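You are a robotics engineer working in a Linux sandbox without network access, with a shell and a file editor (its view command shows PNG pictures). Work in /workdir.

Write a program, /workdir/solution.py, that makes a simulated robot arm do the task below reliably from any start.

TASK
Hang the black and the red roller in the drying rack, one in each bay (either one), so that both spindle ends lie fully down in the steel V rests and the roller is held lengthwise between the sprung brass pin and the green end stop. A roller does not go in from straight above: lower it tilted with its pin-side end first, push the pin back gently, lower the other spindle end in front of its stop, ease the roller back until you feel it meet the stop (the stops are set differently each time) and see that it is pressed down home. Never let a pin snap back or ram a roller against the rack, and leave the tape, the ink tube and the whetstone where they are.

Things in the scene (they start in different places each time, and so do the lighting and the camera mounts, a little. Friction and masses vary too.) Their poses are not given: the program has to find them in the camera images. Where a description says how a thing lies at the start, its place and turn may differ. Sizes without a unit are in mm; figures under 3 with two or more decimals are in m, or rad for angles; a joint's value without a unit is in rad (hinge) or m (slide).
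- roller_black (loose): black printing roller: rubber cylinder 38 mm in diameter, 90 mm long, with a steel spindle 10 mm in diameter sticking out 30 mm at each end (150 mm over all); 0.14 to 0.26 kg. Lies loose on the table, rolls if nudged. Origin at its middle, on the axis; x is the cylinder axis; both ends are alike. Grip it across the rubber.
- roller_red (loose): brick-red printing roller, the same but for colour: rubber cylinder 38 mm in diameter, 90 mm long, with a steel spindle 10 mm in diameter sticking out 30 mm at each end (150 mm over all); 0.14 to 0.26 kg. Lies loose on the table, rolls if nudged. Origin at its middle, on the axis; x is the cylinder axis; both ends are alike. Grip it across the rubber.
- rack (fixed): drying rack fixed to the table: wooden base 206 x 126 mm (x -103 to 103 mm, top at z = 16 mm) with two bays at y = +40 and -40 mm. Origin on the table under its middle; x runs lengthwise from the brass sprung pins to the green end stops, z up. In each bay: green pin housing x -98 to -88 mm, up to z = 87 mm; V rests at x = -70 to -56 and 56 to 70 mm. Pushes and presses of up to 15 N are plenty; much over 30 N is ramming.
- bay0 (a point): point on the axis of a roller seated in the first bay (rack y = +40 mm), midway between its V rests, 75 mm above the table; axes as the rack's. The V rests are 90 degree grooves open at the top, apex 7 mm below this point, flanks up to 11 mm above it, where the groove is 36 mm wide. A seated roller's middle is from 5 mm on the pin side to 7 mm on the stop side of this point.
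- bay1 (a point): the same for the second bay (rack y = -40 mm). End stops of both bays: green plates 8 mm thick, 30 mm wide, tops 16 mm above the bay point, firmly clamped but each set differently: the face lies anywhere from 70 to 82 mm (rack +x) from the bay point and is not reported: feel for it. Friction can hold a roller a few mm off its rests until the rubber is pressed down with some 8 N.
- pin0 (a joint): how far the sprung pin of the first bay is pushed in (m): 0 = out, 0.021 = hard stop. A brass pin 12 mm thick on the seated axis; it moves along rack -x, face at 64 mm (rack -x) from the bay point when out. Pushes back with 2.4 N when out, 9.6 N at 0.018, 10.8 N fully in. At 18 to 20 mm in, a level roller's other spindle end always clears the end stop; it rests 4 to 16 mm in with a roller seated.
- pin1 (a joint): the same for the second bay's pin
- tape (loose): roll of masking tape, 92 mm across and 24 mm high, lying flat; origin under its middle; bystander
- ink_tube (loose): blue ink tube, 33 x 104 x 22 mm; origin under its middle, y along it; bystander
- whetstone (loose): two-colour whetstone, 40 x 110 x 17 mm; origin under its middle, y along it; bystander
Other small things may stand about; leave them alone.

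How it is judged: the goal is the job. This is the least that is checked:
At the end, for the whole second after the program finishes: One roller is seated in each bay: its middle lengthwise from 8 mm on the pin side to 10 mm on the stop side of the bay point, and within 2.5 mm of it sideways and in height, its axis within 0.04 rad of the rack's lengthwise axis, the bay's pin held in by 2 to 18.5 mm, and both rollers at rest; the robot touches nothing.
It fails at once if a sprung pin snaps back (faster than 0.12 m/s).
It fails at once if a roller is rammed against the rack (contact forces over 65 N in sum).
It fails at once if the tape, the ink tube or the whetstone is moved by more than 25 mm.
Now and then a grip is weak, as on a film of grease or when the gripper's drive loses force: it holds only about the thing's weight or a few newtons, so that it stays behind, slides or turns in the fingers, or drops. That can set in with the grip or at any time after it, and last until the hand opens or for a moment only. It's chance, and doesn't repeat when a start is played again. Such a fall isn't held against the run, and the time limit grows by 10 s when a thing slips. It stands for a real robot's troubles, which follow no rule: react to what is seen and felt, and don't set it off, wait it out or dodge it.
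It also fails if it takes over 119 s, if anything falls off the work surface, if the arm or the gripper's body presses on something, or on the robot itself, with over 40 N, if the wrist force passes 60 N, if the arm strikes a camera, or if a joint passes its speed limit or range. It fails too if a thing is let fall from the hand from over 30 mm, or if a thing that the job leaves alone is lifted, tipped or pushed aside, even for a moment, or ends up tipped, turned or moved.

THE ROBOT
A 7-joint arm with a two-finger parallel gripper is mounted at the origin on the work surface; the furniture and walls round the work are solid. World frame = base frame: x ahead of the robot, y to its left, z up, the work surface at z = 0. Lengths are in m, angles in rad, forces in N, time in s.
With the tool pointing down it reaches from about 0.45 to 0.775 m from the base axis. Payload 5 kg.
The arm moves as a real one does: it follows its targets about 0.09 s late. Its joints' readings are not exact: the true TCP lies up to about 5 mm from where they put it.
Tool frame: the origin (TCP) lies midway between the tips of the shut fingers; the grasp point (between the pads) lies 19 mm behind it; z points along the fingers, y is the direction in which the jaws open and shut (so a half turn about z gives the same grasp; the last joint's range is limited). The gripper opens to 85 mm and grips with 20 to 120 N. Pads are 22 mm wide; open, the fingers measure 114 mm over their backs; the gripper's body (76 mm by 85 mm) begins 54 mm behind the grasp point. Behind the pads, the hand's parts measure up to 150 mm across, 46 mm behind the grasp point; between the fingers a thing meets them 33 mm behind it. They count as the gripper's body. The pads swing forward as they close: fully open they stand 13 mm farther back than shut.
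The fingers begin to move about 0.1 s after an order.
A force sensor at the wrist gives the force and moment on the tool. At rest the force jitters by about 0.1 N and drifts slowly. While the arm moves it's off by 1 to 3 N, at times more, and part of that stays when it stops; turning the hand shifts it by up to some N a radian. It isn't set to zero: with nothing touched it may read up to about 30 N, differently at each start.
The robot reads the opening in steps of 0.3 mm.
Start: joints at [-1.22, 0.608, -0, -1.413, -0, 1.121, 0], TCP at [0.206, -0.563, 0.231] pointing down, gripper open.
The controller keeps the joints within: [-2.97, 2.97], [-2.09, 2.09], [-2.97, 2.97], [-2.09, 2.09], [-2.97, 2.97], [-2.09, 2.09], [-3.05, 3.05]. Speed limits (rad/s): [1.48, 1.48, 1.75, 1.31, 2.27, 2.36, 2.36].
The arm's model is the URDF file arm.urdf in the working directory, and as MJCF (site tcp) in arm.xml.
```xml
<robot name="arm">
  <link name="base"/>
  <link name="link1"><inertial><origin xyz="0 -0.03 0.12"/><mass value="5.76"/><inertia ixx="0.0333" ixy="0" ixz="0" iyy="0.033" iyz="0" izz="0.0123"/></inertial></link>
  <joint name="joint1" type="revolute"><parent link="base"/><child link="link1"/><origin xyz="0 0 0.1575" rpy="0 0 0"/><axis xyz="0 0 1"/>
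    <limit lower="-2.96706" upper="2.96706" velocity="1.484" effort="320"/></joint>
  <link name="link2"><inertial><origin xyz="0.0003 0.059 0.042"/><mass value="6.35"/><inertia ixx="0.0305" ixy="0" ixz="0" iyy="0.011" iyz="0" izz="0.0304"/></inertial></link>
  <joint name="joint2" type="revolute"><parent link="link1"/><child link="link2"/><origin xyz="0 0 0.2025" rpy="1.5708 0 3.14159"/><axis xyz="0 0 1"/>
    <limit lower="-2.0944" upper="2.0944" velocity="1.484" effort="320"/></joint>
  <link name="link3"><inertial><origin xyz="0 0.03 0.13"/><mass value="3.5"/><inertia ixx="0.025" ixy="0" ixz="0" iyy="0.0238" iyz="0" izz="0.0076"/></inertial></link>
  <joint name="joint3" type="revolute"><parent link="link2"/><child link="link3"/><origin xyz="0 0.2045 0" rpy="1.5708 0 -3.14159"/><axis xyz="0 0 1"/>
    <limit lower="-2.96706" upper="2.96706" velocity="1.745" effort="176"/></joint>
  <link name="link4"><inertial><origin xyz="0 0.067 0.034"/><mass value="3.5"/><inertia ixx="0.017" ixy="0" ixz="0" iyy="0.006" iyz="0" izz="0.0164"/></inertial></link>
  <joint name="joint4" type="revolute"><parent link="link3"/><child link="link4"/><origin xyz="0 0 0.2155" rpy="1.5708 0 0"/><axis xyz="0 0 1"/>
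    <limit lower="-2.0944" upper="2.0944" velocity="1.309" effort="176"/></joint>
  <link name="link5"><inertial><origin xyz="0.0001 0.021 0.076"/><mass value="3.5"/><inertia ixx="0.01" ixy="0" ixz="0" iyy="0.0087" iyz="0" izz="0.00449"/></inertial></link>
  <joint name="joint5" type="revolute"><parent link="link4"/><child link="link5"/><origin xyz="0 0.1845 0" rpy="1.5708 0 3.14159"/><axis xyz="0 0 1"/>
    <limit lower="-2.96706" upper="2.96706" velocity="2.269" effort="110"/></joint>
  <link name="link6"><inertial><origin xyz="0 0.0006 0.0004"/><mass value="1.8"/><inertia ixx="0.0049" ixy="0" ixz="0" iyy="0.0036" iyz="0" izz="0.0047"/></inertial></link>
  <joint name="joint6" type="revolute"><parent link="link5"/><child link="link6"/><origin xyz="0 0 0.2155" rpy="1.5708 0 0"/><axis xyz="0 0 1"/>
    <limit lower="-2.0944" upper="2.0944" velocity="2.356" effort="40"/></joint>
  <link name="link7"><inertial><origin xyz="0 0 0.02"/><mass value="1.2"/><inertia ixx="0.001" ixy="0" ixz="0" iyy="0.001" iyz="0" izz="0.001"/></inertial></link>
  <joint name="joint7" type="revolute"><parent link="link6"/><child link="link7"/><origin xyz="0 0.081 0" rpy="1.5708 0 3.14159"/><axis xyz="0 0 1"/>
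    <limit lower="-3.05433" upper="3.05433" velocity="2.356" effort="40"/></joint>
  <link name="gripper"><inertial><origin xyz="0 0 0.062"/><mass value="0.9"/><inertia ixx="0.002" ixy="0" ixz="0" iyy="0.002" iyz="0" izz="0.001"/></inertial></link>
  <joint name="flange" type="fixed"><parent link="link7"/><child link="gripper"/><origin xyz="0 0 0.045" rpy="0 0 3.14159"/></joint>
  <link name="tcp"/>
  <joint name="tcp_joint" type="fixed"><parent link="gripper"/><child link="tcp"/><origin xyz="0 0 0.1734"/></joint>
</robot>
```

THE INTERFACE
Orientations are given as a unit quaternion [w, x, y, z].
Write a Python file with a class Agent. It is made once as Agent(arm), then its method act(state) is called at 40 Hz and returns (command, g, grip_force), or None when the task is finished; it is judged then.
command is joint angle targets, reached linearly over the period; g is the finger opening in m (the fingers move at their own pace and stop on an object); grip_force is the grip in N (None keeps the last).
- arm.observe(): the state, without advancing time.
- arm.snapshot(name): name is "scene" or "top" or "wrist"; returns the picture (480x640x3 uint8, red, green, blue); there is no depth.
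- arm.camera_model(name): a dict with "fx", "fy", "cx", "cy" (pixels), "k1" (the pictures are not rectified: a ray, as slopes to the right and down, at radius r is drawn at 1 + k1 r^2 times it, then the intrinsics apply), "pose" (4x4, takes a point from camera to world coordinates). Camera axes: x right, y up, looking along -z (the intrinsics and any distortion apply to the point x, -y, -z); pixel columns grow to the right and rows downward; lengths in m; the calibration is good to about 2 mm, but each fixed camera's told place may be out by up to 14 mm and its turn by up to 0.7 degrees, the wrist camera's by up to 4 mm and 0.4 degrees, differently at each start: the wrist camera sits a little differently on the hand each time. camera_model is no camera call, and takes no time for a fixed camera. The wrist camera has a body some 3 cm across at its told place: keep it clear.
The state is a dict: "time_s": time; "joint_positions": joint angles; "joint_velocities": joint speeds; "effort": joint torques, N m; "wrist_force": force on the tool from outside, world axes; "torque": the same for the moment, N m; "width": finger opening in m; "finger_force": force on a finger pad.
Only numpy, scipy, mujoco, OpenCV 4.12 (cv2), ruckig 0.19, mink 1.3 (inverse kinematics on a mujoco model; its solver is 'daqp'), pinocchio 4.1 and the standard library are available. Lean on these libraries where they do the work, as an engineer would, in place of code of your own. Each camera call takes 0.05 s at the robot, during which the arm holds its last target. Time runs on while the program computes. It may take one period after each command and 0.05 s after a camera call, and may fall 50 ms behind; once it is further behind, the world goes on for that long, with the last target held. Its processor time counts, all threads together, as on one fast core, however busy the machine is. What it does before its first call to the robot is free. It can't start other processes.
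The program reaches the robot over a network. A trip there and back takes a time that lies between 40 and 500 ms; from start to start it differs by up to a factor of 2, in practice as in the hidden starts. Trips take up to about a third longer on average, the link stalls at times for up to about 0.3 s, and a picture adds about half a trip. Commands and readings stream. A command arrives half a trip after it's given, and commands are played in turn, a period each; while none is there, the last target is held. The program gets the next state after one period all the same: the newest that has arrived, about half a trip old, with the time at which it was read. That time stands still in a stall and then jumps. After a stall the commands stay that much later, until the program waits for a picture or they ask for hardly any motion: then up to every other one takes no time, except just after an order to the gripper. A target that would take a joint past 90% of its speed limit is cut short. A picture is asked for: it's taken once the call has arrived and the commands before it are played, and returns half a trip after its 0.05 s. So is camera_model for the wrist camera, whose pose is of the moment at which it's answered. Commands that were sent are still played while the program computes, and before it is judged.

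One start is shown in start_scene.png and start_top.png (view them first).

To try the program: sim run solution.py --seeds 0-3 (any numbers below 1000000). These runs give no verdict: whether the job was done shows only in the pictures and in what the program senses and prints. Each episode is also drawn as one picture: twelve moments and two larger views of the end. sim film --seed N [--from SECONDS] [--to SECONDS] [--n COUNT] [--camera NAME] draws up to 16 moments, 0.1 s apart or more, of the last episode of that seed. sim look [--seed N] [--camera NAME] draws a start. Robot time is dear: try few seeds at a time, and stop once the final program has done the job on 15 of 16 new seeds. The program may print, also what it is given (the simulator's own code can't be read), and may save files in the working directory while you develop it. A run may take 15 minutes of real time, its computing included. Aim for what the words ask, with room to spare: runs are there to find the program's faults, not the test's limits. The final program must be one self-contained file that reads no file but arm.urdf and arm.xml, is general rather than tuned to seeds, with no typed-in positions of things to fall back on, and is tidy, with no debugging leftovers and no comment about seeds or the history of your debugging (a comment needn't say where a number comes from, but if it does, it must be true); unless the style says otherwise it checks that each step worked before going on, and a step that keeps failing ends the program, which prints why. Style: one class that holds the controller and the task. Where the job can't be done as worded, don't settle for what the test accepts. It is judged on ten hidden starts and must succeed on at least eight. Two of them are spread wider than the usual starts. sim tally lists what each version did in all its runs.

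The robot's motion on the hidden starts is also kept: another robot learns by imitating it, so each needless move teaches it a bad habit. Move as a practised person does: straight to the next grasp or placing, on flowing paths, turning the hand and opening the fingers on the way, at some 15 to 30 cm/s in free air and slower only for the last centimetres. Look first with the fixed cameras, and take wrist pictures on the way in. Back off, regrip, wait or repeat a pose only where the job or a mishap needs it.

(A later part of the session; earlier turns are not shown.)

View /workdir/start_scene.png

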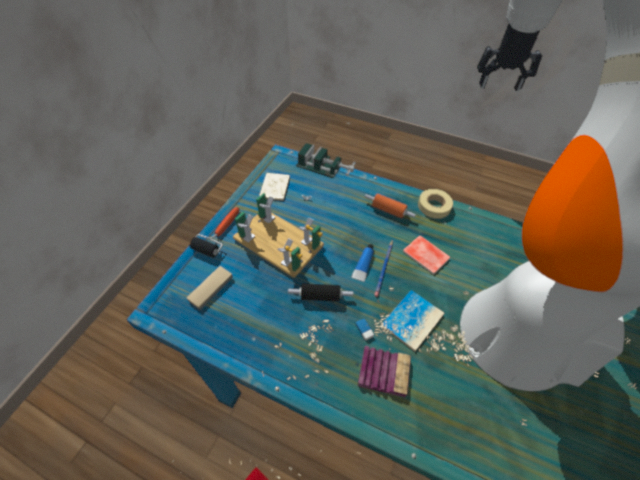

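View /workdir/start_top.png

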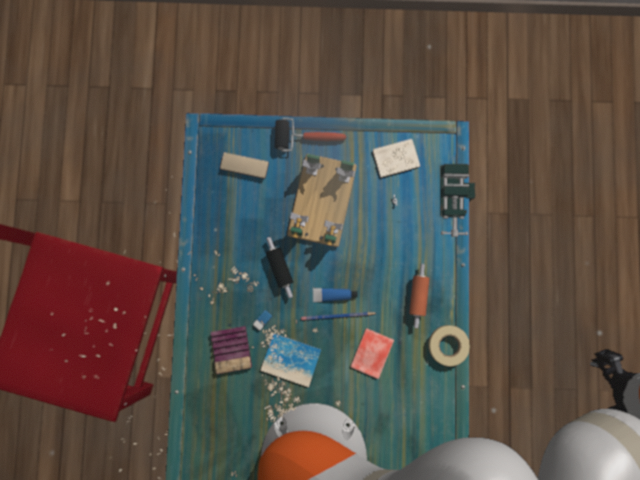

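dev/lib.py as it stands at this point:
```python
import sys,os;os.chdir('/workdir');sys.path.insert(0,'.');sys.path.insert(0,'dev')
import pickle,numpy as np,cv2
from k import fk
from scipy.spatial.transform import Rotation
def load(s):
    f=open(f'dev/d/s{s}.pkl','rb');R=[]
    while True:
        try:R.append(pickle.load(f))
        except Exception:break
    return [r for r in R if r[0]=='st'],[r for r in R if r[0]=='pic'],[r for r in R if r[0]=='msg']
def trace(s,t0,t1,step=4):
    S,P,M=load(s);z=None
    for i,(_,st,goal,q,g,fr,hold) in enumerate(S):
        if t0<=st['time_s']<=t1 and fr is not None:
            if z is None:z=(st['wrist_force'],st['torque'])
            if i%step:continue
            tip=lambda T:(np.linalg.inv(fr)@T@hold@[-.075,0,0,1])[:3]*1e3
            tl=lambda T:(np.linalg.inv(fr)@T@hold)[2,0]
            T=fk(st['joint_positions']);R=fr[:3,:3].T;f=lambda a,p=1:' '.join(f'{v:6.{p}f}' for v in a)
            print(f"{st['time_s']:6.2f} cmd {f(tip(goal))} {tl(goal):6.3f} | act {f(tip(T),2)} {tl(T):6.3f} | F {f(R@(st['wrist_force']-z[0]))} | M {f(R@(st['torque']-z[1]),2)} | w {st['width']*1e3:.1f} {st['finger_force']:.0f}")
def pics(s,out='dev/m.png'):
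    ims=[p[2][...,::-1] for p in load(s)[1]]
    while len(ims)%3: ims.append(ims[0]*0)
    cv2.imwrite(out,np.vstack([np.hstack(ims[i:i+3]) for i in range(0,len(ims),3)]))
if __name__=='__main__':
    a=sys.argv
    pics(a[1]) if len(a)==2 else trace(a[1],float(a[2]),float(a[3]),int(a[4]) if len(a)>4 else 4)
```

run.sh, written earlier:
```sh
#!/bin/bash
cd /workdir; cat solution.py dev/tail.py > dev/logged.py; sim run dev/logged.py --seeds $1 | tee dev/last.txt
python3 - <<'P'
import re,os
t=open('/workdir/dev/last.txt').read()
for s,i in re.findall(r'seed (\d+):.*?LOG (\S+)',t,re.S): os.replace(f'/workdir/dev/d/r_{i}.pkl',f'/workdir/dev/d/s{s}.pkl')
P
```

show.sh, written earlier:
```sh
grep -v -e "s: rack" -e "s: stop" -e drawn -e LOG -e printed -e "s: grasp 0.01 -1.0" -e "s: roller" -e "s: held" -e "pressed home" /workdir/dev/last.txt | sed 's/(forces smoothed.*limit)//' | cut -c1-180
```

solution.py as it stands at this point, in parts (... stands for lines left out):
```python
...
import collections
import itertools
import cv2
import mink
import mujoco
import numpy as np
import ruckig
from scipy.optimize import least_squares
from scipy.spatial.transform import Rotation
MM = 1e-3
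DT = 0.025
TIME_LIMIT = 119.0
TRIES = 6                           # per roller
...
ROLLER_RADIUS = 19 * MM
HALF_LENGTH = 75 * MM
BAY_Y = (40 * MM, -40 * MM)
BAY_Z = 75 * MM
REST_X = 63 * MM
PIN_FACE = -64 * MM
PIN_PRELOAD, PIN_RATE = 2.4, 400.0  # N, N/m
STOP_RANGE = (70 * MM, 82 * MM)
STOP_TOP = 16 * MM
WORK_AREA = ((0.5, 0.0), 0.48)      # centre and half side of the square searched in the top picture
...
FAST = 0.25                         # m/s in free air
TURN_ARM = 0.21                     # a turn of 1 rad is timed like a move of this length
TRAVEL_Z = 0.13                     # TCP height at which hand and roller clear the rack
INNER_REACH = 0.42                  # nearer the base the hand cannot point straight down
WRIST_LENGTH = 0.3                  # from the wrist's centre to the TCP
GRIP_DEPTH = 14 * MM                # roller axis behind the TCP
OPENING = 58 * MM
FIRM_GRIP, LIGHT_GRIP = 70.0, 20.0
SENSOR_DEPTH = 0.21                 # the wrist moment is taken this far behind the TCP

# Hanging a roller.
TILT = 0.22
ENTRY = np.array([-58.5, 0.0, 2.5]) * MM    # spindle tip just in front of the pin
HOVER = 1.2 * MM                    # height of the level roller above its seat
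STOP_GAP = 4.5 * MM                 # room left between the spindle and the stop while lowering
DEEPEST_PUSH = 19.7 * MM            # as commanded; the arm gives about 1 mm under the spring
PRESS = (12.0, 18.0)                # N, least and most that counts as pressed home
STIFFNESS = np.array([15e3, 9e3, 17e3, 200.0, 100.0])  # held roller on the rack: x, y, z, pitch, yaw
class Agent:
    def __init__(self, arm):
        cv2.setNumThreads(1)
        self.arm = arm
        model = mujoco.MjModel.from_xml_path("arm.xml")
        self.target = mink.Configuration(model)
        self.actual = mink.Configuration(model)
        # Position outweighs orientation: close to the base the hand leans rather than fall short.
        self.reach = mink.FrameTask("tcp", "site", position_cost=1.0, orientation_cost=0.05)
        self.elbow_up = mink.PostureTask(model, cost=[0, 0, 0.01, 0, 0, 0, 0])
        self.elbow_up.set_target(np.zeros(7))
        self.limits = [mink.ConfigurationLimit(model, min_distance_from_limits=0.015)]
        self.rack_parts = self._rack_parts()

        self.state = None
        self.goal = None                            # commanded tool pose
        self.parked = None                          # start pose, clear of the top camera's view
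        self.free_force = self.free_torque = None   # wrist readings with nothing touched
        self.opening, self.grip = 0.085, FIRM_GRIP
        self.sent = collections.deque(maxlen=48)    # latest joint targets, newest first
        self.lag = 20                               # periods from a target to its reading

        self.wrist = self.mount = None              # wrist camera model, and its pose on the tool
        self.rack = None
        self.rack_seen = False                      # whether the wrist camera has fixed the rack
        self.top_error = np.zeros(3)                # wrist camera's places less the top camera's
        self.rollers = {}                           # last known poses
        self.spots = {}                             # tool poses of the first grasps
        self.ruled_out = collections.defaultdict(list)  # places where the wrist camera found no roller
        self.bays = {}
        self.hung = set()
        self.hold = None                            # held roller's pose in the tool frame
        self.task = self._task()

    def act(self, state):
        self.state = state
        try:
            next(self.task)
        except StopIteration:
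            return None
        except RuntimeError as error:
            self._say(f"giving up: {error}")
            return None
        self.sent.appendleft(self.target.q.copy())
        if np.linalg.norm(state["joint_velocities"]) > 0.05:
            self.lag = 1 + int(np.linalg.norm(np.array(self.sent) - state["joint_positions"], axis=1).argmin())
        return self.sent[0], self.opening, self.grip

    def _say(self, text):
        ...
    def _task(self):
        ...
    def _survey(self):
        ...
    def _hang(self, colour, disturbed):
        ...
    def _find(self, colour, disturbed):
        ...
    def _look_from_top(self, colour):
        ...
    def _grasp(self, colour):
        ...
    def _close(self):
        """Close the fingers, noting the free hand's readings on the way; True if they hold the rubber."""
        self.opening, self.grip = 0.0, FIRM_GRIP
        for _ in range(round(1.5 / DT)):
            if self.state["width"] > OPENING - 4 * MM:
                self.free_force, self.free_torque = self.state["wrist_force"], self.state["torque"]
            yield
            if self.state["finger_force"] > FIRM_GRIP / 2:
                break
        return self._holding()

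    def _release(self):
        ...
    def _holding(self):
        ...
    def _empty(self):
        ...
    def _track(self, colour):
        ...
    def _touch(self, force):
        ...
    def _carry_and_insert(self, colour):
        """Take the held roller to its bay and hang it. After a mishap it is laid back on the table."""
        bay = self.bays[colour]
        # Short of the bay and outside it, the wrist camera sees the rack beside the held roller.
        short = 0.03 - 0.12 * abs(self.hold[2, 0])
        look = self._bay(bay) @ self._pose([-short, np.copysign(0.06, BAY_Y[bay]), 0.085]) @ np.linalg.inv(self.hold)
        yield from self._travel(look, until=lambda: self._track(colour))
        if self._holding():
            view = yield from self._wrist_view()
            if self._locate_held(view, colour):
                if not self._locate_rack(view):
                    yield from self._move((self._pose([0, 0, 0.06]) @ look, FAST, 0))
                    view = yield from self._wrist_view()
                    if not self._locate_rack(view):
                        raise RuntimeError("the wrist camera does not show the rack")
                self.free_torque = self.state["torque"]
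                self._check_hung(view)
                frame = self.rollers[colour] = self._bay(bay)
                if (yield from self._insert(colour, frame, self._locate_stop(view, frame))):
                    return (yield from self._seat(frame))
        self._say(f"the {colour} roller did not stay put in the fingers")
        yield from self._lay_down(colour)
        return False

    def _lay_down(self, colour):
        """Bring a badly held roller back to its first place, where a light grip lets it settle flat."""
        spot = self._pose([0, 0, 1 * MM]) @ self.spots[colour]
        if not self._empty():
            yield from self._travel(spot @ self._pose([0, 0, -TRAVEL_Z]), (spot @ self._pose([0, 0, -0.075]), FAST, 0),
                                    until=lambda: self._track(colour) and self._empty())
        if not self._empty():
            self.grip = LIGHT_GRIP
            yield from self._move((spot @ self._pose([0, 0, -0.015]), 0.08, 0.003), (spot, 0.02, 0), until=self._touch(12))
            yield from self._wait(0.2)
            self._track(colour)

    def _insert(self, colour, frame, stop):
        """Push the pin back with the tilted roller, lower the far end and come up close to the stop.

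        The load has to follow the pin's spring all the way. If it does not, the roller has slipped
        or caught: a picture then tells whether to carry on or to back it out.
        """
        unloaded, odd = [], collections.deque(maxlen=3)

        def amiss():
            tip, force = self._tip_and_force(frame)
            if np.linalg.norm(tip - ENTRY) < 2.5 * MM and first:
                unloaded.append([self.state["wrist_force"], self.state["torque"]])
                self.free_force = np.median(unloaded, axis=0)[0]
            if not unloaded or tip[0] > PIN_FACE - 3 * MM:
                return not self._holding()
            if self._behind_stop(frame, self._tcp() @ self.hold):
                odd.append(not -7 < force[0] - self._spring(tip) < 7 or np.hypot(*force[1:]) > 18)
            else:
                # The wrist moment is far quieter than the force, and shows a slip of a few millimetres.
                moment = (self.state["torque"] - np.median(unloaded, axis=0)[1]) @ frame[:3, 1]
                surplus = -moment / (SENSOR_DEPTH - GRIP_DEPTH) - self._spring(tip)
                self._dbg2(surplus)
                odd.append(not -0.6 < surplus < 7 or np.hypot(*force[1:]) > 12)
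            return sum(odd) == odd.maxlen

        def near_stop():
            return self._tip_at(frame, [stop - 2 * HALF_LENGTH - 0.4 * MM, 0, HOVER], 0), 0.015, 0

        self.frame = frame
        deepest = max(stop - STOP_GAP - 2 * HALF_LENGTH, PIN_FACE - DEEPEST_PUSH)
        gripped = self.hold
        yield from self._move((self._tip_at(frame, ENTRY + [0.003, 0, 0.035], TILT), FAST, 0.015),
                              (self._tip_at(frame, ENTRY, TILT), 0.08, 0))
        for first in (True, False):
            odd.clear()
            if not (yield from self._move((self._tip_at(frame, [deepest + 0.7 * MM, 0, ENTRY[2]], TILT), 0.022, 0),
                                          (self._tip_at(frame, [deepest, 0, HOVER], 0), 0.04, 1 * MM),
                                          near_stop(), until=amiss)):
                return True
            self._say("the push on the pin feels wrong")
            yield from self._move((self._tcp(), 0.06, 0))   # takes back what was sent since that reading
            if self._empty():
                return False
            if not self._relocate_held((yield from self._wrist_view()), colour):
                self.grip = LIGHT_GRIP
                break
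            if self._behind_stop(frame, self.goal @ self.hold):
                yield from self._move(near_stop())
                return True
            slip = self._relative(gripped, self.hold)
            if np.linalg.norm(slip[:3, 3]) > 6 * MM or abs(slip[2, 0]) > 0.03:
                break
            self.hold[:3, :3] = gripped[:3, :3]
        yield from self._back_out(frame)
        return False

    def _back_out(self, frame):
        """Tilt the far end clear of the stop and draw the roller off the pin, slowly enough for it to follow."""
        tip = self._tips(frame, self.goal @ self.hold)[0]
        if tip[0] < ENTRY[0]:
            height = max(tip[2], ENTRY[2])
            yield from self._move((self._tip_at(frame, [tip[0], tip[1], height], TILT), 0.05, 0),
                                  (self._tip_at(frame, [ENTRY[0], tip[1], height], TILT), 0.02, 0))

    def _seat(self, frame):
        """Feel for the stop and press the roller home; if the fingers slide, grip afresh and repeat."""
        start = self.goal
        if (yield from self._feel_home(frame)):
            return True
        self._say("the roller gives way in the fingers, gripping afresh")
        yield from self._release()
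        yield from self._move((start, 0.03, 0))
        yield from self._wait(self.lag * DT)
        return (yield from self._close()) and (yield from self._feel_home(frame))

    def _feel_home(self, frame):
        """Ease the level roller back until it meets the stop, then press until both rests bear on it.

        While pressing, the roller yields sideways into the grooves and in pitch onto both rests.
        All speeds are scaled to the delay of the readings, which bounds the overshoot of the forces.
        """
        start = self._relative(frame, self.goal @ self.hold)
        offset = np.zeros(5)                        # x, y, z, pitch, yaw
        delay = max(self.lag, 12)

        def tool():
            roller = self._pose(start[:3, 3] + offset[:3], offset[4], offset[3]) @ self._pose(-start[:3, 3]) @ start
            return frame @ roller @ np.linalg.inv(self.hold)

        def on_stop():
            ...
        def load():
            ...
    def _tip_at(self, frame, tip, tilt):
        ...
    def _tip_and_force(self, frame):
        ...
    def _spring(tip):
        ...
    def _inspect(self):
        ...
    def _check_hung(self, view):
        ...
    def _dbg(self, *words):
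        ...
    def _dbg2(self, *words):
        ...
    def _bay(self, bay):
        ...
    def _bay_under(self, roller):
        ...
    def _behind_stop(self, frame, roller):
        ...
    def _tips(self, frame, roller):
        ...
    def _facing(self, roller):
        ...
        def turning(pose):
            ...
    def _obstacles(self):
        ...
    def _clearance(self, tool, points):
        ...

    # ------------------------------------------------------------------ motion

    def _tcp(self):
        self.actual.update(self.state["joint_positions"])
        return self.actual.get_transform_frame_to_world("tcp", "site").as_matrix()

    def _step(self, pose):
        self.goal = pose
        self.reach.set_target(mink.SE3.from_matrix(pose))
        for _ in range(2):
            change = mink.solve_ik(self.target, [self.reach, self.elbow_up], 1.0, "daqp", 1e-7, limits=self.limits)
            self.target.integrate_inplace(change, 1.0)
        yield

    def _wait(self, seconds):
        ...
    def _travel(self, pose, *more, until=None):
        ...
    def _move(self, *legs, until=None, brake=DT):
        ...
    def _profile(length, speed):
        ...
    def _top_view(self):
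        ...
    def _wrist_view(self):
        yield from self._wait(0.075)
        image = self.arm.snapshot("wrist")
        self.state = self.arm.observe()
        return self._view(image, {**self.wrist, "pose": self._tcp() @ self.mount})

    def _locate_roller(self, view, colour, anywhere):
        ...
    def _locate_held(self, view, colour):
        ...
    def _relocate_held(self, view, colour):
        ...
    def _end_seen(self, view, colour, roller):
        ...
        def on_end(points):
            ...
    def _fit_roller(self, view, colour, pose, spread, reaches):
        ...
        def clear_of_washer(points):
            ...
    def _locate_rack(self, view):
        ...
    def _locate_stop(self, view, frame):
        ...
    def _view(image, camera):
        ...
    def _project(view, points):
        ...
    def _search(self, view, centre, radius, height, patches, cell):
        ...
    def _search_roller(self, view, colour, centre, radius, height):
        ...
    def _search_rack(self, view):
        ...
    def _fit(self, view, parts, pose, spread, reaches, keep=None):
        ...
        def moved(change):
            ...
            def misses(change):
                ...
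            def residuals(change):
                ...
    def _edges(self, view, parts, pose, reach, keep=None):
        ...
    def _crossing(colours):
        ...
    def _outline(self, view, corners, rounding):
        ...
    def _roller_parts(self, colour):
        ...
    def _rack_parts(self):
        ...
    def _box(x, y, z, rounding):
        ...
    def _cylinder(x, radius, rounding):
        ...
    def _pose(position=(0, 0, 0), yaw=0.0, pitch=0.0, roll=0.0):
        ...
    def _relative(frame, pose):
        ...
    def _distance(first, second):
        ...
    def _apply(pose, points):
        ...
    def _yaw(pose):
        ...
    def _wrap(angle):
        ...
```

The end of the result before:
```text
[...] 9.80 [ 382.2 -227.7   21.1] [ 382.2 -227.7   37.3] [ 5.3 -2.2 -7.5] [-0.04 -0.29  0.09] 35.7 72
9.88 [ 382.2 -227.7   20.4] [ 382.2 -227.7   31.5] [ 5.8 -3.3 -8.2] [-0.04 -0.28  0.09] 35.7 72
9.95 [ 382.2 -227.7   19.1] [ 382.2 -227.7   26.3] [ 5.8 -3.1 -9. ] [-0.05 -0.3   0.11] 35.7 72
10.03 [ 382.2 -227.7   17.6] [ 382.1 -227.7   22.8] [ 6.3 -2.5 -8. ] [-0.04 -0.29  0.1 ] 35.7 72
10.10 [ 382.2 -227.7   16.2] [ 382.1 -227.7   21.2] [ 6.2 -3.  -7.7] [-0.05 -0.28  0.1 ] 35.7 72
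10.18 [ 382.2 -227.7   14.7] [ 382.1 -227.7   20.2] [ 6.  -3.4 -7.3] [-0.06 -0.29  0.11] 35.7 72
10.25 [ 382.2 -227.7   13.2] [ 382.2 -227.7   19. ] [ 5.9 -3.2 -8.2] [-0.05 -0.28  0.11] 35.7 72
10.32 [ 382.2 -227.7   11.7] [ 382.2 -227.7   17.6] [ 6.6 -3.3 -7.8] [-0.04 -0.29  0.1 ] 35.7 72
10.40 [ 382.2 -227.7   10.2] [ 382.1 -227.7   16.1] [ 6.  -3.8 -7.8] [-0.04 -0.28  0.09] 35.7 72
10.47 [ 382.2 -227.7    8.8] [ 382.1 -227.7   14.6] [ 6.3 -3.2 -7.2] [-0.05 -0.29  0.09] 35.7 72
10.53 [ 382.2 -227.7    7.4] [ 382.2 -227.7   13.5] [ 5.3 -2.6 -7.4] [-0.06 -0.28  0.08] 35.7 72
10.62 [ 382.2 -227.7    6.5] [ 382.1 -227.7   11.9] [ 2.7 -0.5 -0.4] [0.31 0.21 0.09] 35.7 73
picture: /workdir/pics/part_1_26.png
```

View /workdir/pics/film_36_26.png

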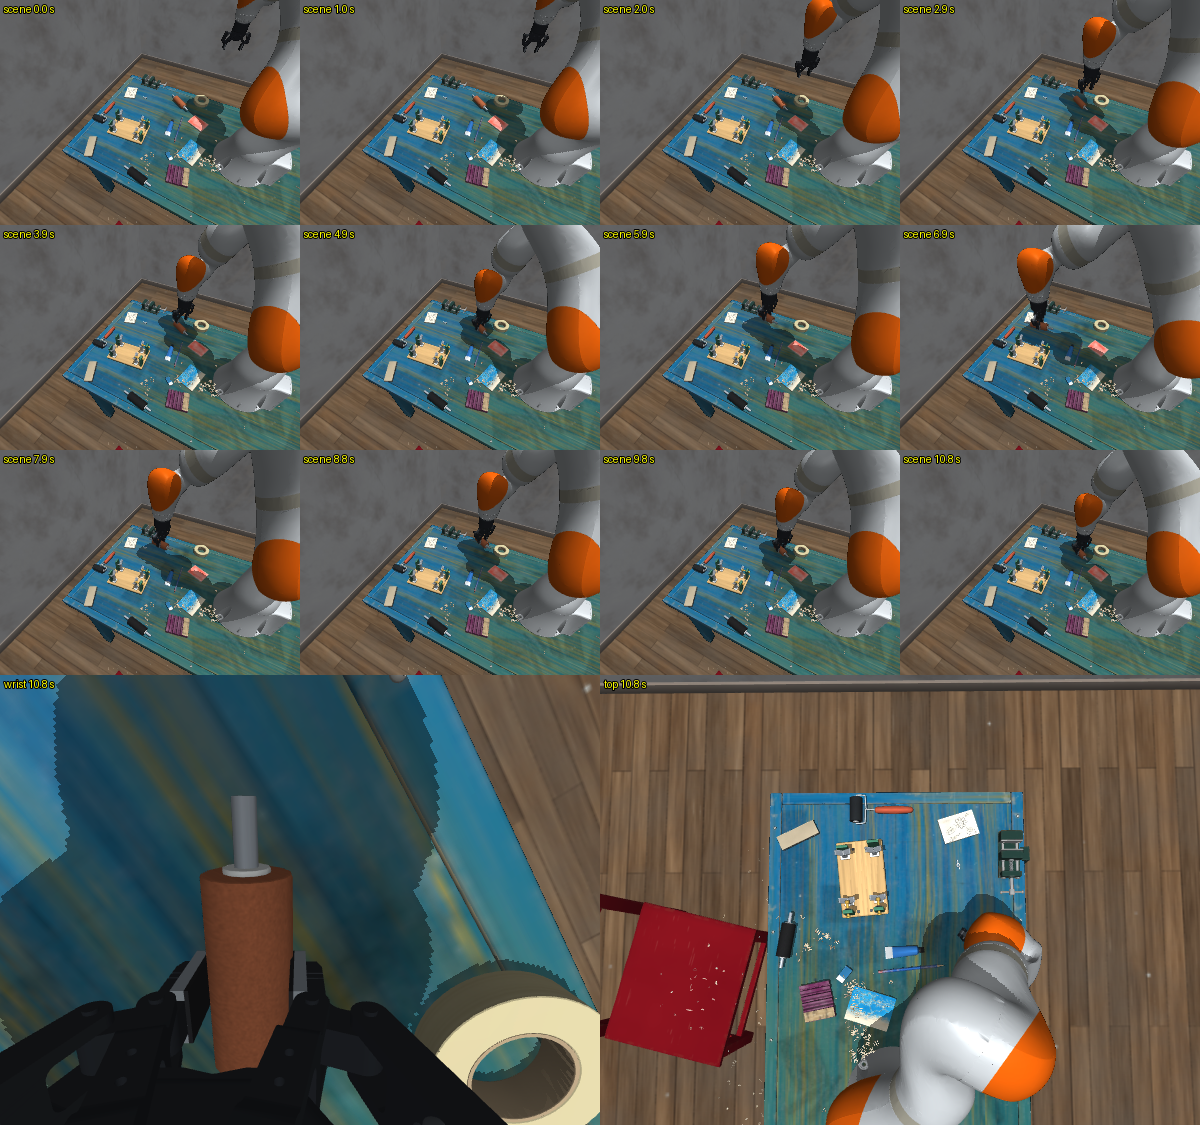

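```bash
cd /workdir && python3 - <<'P'
import sys;sys.path.insert(0,'dev')
from lib import *
import re
fr=[]
for s in range(30):
    try:S,P,M=load(s)
    except: continue
    t=np.array([r[1]['time_s'] for r in S]);f=np.array([r[1]['finger_force'] for r in S]);w=np.array([r[1]['width'] for r in S]);g=np.array([r[4] for r in S])
    F=np.array([r[1]['wrist_force'] for r in S])
    held=(g==0)&(w<.0405)&(w>.03)
    out=[];i=0
    st=[i for i in range(1,len(t)) if held[i] and not held[i-1]]
    gp=[round(float(F[i:i+10,2].max()-F[i-12,2]),0) for i in st]
    dip=held&(f<55)
    for i in st: dip[i:i+4]=False
    i=0
    while i<len(t):
        if dip[i]:
            j=i
            while j<len(t) and dip[j]: j+=1
            out.append(f"{t[i]:.1f}+{t[j-1]-t[i]:.2f}s f={f[i:j].min():.0f}");i=j
        i+=1
    print(s,'graspFz',gp,out,[f"{m[1]:.1f} {m[2][:28]}" for m in M if re.search('stay|wrong|gives|missed|expected|look seated',m[2])])
    for m in M:
        if m[2].startswith('held') and 'free' in m[2]:
            n=[float(x) for x in re.findall(r'-?\d+\.?\d*(?:e-?\d+)?',m[2])]; fr.append((s,round(m[1],1),n[0],n[2],n[-2],n[-1]))
for x in fr:print(x)
P
```

```text
0 graspFz [37.0, 30.0] [] []
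1 graspFz [25.0, 27.0] [] []
2 graspFz [26.0, 32.0, 27.0] [] ['26.6 the red roller does not look']
3 graspFz [25.0, 27.0, 6.0, 26.0] ['11.3+0.07s f=21'] ['11.3 the push on the pin feels wr', '13.5 the black roller did not sta', '34.4 the roller gives way in the ']
4 graspFz [24.0, 19.0] [] []
5 graspFz [29.0, 23.0] [] []
6 graspFz [29.0, 29.0, 32.0, 24.0] ['18.3+0.39s f=1', '24.7+0.32s f=0'] ['19.0 the black roller did not sta', '25.3 the black roller did not sta']
7 graspFz [21.0, 39.0] ['20.2+0.07s f=15'] []
8 graspFz [35.0, 31.0] [] []
9 graspFz [19.0, 29.0] [] []
10 graspFz [27.0, 26.0] [] []
11 graspFz [21.0, 25.0] [] []
12 graspFz [14.0, 25.0] [] []
13 graspFz [22.0, 32.0, 24.0, 15.0] [] ['26.0 the black roller does not lo', '33.0 the black roller does not lo']
14 graspFz [26.0, 36.0] [] []
15 graspFz [31.0, 17.0] [] []
16 graspFz [33.0, 10.0] [] []
17 graspFz [35.0, 33.0] [] []
18 graspFz [26.0, 22.0] [] ['9.0 the push on the pin feels wr']
19 graspFz [22.0, 27.0] [] []
20 graspFz [27.0, 30.0] [] []
21 graspFz [24.0, 28.0] [] []
22 graspFz [32.0, 25.0] ['5.0+3.58s f=26'] ['10.5 the push on the pin feels wr']
23 graspFz [21.0, 22.0] [] []
24 graspFz [20.0, 35.0] [] []
25 graspFz [32.0, 19.0] [] []
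26 graspFz [25.0] ['6.2+0.07s f=15'] ['6.9 the red roller did not stay ']
27 graspFz [30.0, 14.0] [] ['11.3 the push on the pin feels wr']
28 graspFz [28.0, 27.0] [] []
29 graspFz [16.0, 21.0] [] []
(0, 8.4, -1.0226, -1.6338, -0.0293, 98.0)
(0, 23.7, 0.2992, -1.1201, -0.0196, 91.0)
(1, 6.9, 0.446, -1.9761, -0.0261, 82.0)
(1, 21.3, -0.2073, -1.0683, -0.0193, 103.0)
(2, 8.1, -1.3467, -3.0725, -0.0301, 86.0)
(2, 20.0, -0.3024, -1.9547, -0.0145, 100.0)
(3, 7.8, -0.4901, -0.5771, -0.0366, 80.0)
(3, 25.1, 0.8687, -1.2451, -0.0385, 71.0)
(3, 43.3, 0.8131, -1.5072, -0.028, 100.0)
(4, 7.8, -0.3988, -3.1705, -0.0369, 59.0)
(4, 21.4, 0.622, -3.2185, -0.0216, 99.0)
(5, 6.7, 0.1385, -2.4285, -0.0177, 85.0)
(5, 19.0, 0.1959, -2.3166, -0.0347, 92.0)
(6, 6.8, 0.9339, -0.125, 0.0057, 94.0)
(6, 32.9, 1.3432, -1.0433, -0.0131, 105.0)
(7, 7.6, -0.4563, -1.5541, -0.0066, 89.0)
(7, 20.9, -0.2904, -4.6298, -0.0193, 101.0)
(8, 7.1, -0.1061, -1.726, -0.0163, 93.0)
(8, 20.2, 0.1443, -2.1119, 0.0014, 92.0)
(9, 6.5, 0.1445, -0.8102, -0.0443, 75.0)
(9, 17.0, -0.4414, -1.7798, -0.0329, 69.0)
(10, 7.3, -0.7513, -2.2246, -0.0171, 81.0)
(10, 19.8, -1.067, -2.9475, -0.016, 96.0)
(11, 6.7, 0.5384, -2.2984, 0.011, 96.0)
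(11, 19.9, 0.1801, -3.0999, -0.0134, 102.0)
(12, 8.2, -0.2945, -0.8902, -0.0001, 93.0)
(12, 22.2, -0.6215, -1.2789, -0.0018, 95.0)
(13, 6.3, -0.3991, -0.464, 0.0089, 68.0)
(13, 17.5, -0.2709, -1.5804, 0.0067, 94.0)
(14, 7.1, 0.4014, -2.2672, -0.003, 92.0)
(14, 22.8, -0.167, -1.421, 0.0025, 95.0)
(15, 6.9, 1.3402, -0.8004, -0.0067, 103.0)
(15, 20.6, 1.0976, -0.1559, 0.0085, 96.0)
(16, 7.5, -0.0761, -0.9647, 0.0271, 77.0)
(16, 19.7, -0.4142, -1.4048, -0.0049, 85.0)
(17, 7.2, 0.4571, -1.7776, -0.0105, 87.0)
(17, 21.9, 0.4701, -1.0998, -0.003, 99.0)
(18, 6.5, -0.3054, -0.6598, 0.0243, 85.0)
(18, 20.6, -0.0314, -7.177, -0.037, 102.0)
(19, 7.5, -0.29, -2.347, -0.0044, 88.0)
(19, 21.4, -1.2029, -2.4776, 0.0001, 92.0)
(20, 7.1, 1.2793, -1.4583, -0.0063, 94.0)
(20, 21.7, -0.3367, -1.5783, 0.0064, 98.0)
(21, 7.4, -0.883, -2.2192, 0.0023, 91.0)
(21, 18.9, 0.0858, -0.6005, 0.0136, 97.0)
(22, 6.4, -0.1814, -5.3382, -0.016, 78.0)
(22, 19.1, 0.2064, -1.7564, 0.0123, 100.0)
(23, 6.5, -0.0709, -0.7318, -0.0147, 85.0)
(23, 18.6, 0.361, -0.9908, -0.0018, 103.0)
(24, 7.0, 0.0994, -3.3497, -0.022, 85.0)
(24, 18.9, -0.902, -3.6229, -0.0001, 88.0)
(25, 6.3, 0.0244, -2.423, -0.0069, 93.0)
(25, 18.7, -0.0247, -2.79, -0.0041, 102.0)
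(26, 6.9, 0.2179, -6.7713, -0.0516, 79.0)
(27, 6.6, -0.1662, -1.9256, 0.0077, 80.0)
(27, 19.3, -0.6648, -2.8979, 0.0081, 91.0)
(28, 6.9, -0.6884, -3.8154, -0.0172, 85.0)
(28, 19.3, -0.6695, -3.6135, -0.0035, 94.0)
(29, 7.7, -0.8288, -1.341, -0.0024, 71.0)
(29, 20.6, 0.1314, -1.5048, 0.0012, 100.0)
```

```bash
cd /workdir && python3 - <<'P'
import sys;sys.path.insert(0,'dev')
from lib import *
for s in list(range(6,30)):
    S,P,M=load(s)
    for m in M:
        if not m[2].startswith('stop'): continue
        I=[i for i,r in enumerate(S) if m[1]<=r[1]['time_s']<m[1]+4 and r[5] is not None]
        fr,hold=S[I[5]][5],S[I[5]][6]
        tip=np.array([(np.linalg.inv(fr)@fk(S[i][1]['joint_positions'])@hold@[-.075,0,0,1])[:3]*1e3 for i in I])
        F=np.array([S[i][1]['wrist_force']@fr[:3,:3] for i in I]);T=np.array([S[i][1]['torque']@fr[:3,:3] for i in I])
        k=np.linalg.norm(tip-[-58.5,0,2.5],axis=1)<2.5
        ff=[S[i][1]['finger_force'] for i in I]
        print(s,k.sum(),'dF med',(np.median(F[k],0)-F[0]).round(1),'maxz',(F[k,2].max()-F[0,2]).round(1),'dM',(np.median(T[k],0)-T[0]).round(2),(T[k,1].max()-T[0,1]).round(2),round(min(ff)))
P
```

```text
6 15 dF med [0.1 0.1 0.3] maxz 0.6 dM [0.05 0.31 0.08] 0.33 70
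6 16 dF med [ 0.2 -0.4 -0.6] maxz -0.1 dM [0.06 0.37 0.09] 0.38 70
7 15 dF med [ 0.1 -0.2 -0.6] maxz -0.3 dM [ 0.02  0.35 -0.04] 0.38 70
7 15 dF med [ 0.2 -0.1 -0. ] maxz 0.6 dM [ 0.04  0.34 -0.03] 0.37 71
8 17 dF med [-0.   0.   0.5] maxz 1.3 dM [0.02 0.32 0.  ] 0.35 70
8 15 dF med [-0.6 -0.4  0.3] maxz 0.9 dM [0.03 0.31 0.01] 0.35 70
9 14 dF med [ 0.1 -0.   0.1] maxz 0.6 dM [0.   0.37 0.01] 0.4 70
9 16 dF med [ 0.   0.2 -0.1] maxz 0.5 dM [0.01 0.35 0.  ] 0.38 70
10 16 dF med [ 0.2 -0.2 -0.3] maxz 0.2 dM [ 0.1   0.35 -0.04] 0.38 70
10 16 dF med [ 0.5  0.1 -0.4] maxz 0.2 dM [ 0.12  0.36 -0.05] 0.39 70
11 15 dF med [ 0.2 -0.6  0.2] maxz 0.5 dM [0.   0.32 0.  ] 0.34 70
11 15 dF med [-0.5  0.5  0. ] maxz 0.2 dM [-0.    0.32  0.01] 0.35 70
12 16 dF med [ 0.2  0.1 -0.6] maxz -0.0 dM [-0.04  0.31 -0.13] 0.34 70
12 15 dF med [ 0.3 -0.1 -0.2] maxz 0.3 dM [-0.01  0.31 -0.15] 0.34 70
13 15 dF med [-0.  -0.5 -0.5] maxz -0.1 dM [0.15 0.34 0.03] 0.38 70
13 14 dF med [ 0.1 -0.  -0.4] maxz 0.3 dM [0.16 0.36 0.03] 0.39 70
14 16 dF med [ 0.5  0.4 -0.1] maxz 0.2 dM [ 0.01  0.28 -0.01] 0.31 70
14 15 dF med [ 0.  -0.1  0.1] maxz 0.5 dM [0.01 0.34 0.  ] 0.36 70
15 16 dF med [-0.   0.2 -0.3] maxz 0.1 dM [0.01 0.31 0.02] 0.35 70
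15 14 dF med [0.2 0.1 0. ] maxz 0.5 dM [0.02 0.35 0.03] 0.37 70
16 16 dF med [0.4 0.3 0.6] maxz 1.4 dM [-0.    0.23  0.  ] 0.26 70
16 17 dF med [-0.2 -0.3  0.4] maxz 0.9 dM [-0.02  0.26 -0.01] 0.3 70
17 16 dF med [ 0.2  0.  -0.5] maxz 0.2 dM [ 0.02  0.24 -0.03] 0.27 70
17 14 dF med [ 0.4 -0.5 -0.3] maxz 0.1 dM [0.03 0.28 0.01] 0.3 70
18 15 dF med [ 0.1  0.1 -0. ] maxz 0.3 dM [-0.05  0.33 -0.02] 0.36 62
18 16 dF med [ 0.3 -0.4 -0.7] maxz 0.1 dM [-0.06  0.34 -0.01] 0.37 72
19 16 dF med [-0.2  0.6 -0.4] maxz -0.0 dM [-0.04  0.34  0.01] 0.36 70
19 16 dF med [ 0.2 -0.   0. ] maxz 0.6 dM [-0.03  0.37  0.02] 0.39 70
20 16 dF med [ 0.1  0.1 -0.5] maxz -0.3 dM [ 0.    0.3  -0.01] 0.34 70
20 21 dF med [ 0.1 -0.3 -0.3] maxz -0.1 dM [ 0.01  0.29 -0.01] 0.32 70
21 15 dF med [-0.1  0.5  0.1] maxz 0.6 dM [ 0.05  0.39 -0.02] 0.41 70
21 16 dF med [ 0.6 -0.1 -0.3] maxz 0.1 dM [ 0.04  0.39 -0.02] 0.42 70
22 13 dF med [ 0.1  0.  -0.1] maxz 0.6 dM [ 0.06  0.37 -0.04] 0.4 28
22 19 dF med [ 0.5 -0.1  0.1] maxz 0.4 dM [ 0.08  0.38 -0.06] 0.39 70
23 14 dF med [-0.1  0.5 -0.3] maxz -0.0 dM [ 0.01  0.3  -0.01] 0.32 70
23 16 dF med [ 0.3 -0.1 -0.3] maxz 1.1 dM [-0.01  0.33  0.  ] 0.36 70
24 15 dF med [0.4 0.3 0. ] maxz 0.4 dM [-0.02  0.3  -0.02] 0.33 70
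24 16 dF med [-0.4  0.4 -0.3] maxz 0.3 dM [-0.01  0.33 -0.03] 0.35 70
25 16 dF med [ 0.2 -0.2  0.3] maxz 0.6 dM [-0.01  0.32  0.05] 0.34 70
25 15 dF med [-0.2  0.3  0.1] maxz 0.6 dM [-0.01  0.32  0.05] 0.34 70
27 14 dF med [ 0.8 -0.6  0.2] maxz 0.7 dM [-0.    0.28 -0.01] 0.3 70
27 16 dF med [-0.2 -0.5  0.2] maxz 1.0 dM [ 0.    0.31 -0.01] 0.33 70
28 16 dF med [ 0.2 -0.2 -0.2] maxz 0.2 dM [-0.    0.4  -0.03] 0.41 70
28 16 dF med [ 0.1 -0.2  0.3] maxz 0.7 dM [-0.01  0.42 -0.03] 0.45 70
29 14 dF med [ 0.8  0.3 -0.4] maxz 0.0 dM [-0.03  0.29 -0.02] 0.32 70
29 16 dF med [ 0.6 -0.2 -0.2] maxz 0.2 dM [-0.01  0.27 -0.02] 0.29 70
```

```bash
cd /workdir && python3 - <<'P'
s=open('solution.py').read()
def rep(a,b):
    global s
    assert s.count(a)==1,(s.count(a),a)
    s=s.replace(a,b)
rep("FIRM_GRIP, LIGHT_GRIP = 70.0, 20.0\n","GRIP = 70.0\nWEAK_GRIP = 0.6 * GRIP\n")
rep("        self.opening, self.grip = 0.085, FIRM_GRIP\n","        self.opening = 0.085\n        self.slackened = False                      # whether the grip was weak since the last wrist picture\n")
rep("""        self.state = state
        try:""","""        self.state = state
        self.slackened |= state["finger_force"] < WEAK_GRIP
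        try:""")
rep("return self.sent[0], self.opening, self.grip","return self.sent[0], self.opening, GRIP")
rep("self.opening, self.grip = 0.0, FIRM_GRIP","self.opening = 0.0")
rep('> FIRM_GRIP / 2:','> GRIP / 2:')
rep("""        self.state = self.arm.observe()
""","""        self.state = self.arm.observe()
        self.slackened = self.state["finger_force"] < WEAK_GRIP
""")
rep("if self._locate_held(view, colour):","if not self.slackened and self._locate_held(view, colour):")
a=s.index("    def _lay_down");b=s.index("    def _back_out")
s=s[:a]+'''    def _lay_down(self, colour):
        """Bring a badly held roller back to its first place. It may hang low, so the table is felt for."""
        def above(height):
            return self._pose([0, 0, height]) @ self.spots[colour]

        if not self._empty():
            yield from self._travel(above(TRAVEL_Z), (above(0.06), FAST, 0.015), (above(GRIP_DEPTH), 0.08, 0),
                                    until=lambda: self._track(colour) and self._empty())
        if not self._empty():
            creep = 20.0 / STIFFNESS[2] / (self._delay() * DT)      # 20 N more before the touch is read
            yield from self._move((above(0), creep, 0), until=self._touch(5))
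            self._track(colour)

    def _insert(self, colour, frame, stop):
        """Push the pin back with the tilted roller, lower the far end and come up close to the stop.

        The load has to follow the pin's spring all the way. If it does not, the roller has slipped
        or caught: a picture then tells whether to carry on or to back it out.
        """
        unloaded, odd = [], collections.deque(maxlen=3)
        on_rest = self._touch(5)

        def amiss():
            tip, force = self._tip_and_force(frame)
            if self.slackened:
                return True
            if np.linalg.norm(tip - ENTRY) < 2.5 * MM:
                if on_rest():
                    unloaded.clear()
                    return True
                unloaded.append([self.state["wrist_force"], self.state["torque"]])
                self.free_force = np.median(unloaded, axis=0)[0]
            if not unloaded or tip[0] > PIN_FACE - 3 * MM:
                return False
            if self._behind_stop(frame, self._tcp() @ self.hold):
                odd.append(not -7 < force[0] - self._spring(tip) < 7 or np.hypot(*force[1:]) > 18)
            else:
                # The wrist moment is far quieter than the force, and shows a slip of a few millimetres.
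                moment = (self.state["torque"] - np.median(unloaded, axis=0)[1]) @ frame[:3, 1]
                surplus = -moment / (SENSOR_DEPTH - GRIP_DEPTH) - self._spring(tip)
                self._dbg2(surplus)
                odd.append(not -0.6 < surplus < 7 or np.hypot(*force[1:]) > 12)
            return sum(odd) == odd.maxlen

        def near_stop():
            return self._tip_at(frame, [stop - 2 * HALF_LENGTH - 0.4 * MM, 0, HOVER], 0), 0.015, 0

        self.frame = frame
        deepest = max(stop - STOP_GAP - 2 * HALF_LENGTH, PIN_FACE - DEEPEST_PUSH)
        gripped = self.hold
        for _ in range(2):
            if not unloaded:
                yield from self._move((self._tip_at(frame, ENTRY + [0.003, 0, 0.035], TILT), FAST, 0.015),
                                      (self._tip_at(frame, ENTRY, TILT), 0.08, 0))
            odd.clear()
            if not (yield from self._move((self._tip_at(frame, [deepest + 0.7 * MM, 0, ENTRY[2]], TILT), 0.022, 0),
                                          (self._tip_at(frame, [deepest, 0, HOVER], 0), 0.04, 1 * MM),
                                          near_stop(), until=amiss)):
                return True
            self._say("the roller feels wrong on its way in")
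            yield from self._move((self._tcp(), 0.06, 0))   # takes back what was sent since that reading
            if self._empty():
                return False
            if not self._relocate_held((yield from self._wrist_view()), colour):
                break
            if self._behind_stop(frame, self.goal @ self.hold):
                yield from self._move(near_stop())
                return True
            slip = self._relative(gripped, self.hold)
            if self.slackened or np.linalg.norm(slip[:3, 3]) > 6 * MM or abs(slip[2, 0]) > 0.03:
                break
            self.hold[:3, :3] = gripped[:3, :3]
        yield from self._back_out(frame)
        return False

'''+s[b:]
rep("delay = max(self.lag, 12)","delay = self._delay()")
rep("yield from self._wait(self.lag * DT)","yield from self._wait(self._delay() * DT)")
rep('''    def _step(self, pose):''','''    def _delay(self):
        """Periods to allow from a command to the reading of its effect."""
        return max(self.lag, 12)

    def _step(self, pose):''')
open('solution.py','w').write(s)
P
grep -n "grip\b\|GRIP\b" solution.py | head -30; dev/run.sh 26 >/dev/null; bash dev/show.sh
```

```text
46:GRIP = 70.0
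47:WEAK_GRIP = 0.6 * GRIP
79:        self.slackened = False                      # whether the grip was weak since the last wrist picture
97:        self.slackened |= state["finger_force"] < WEAK_GRIP
108:        return self.sent[0], self.opening, GRIP
204:        # Tilting draws the wrist inward. For a bay near the base, part of the tilt is put into the grip.
236:            if self.state["finger_force"] > GRIP / 2:
369:        """Feel for the stop and press the roller home; if the fingers slide, grip afresh and repeat."""
616:        self.slackened = self.state["finger_force"] < WEAK_GRIP
seed 26: ran (40.42 s, 0.99 s of it while the program computed)
  peaks : {'wrist_N': 20.13, 'joint_speed': 0.46}
     11.2 s: surplus 0.6981 1.0857
     12.9 s: seated [-9.5338  0.1748 12.3239 -0.1604 -0.0075] [ 0.6348 -0.0552 -1.7255 -0.4928  0.1013] 1.0 6.0817
     18.9 s: check red [  3.367  -12.6183 -25.8288] [0.0436 0.1424] 46 -28.7083 1.4783
     18.9 s: the red roller does not look seated
     23.5 s: surplus 0.387 0.9051
     25.6 s: seated [-7.8925  0.5112 13.0485 -0.1868 -0.0068] [-0.2708 -0.125  -2.2971 -1.8522  0.5994] 1.0 9.5378
     27.4 s: anywhere [0.5729 0.0377 0.0752] [ 0.996   0.0875 -0.0162] 98
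     28.0 s: anywhere [0.5731 0.0382 0.075 ] [ 0.9961  0.0869 -0.0159] 98
     28.0 s: grasp 0.01 -0.9999 [0.01, 0.01, 0.01, 0.01, 0.01, 0.01, 0.009]
     34.4 s: the roller gives way in the fingers, gripping afresh
     37.4 s: seated [-9.3092  2.331  16.5202 -0.0155  0.0005] [-0.1301  0.7757 -0.3863 -0.0055 -0.5322] 1.23 7.7749
     39.0 s: check black [-2.7194 -0.6398  0.2413] [ 0.009  -0.0275] 93 0.4078 -0.5489
     39.0 s: check red [ 3.8237 -0.2854  1.1373] [-0.0035 -0.0144] 93 1.1099 -0.3782
     39.0 s: both rollers are seated
1 run
```

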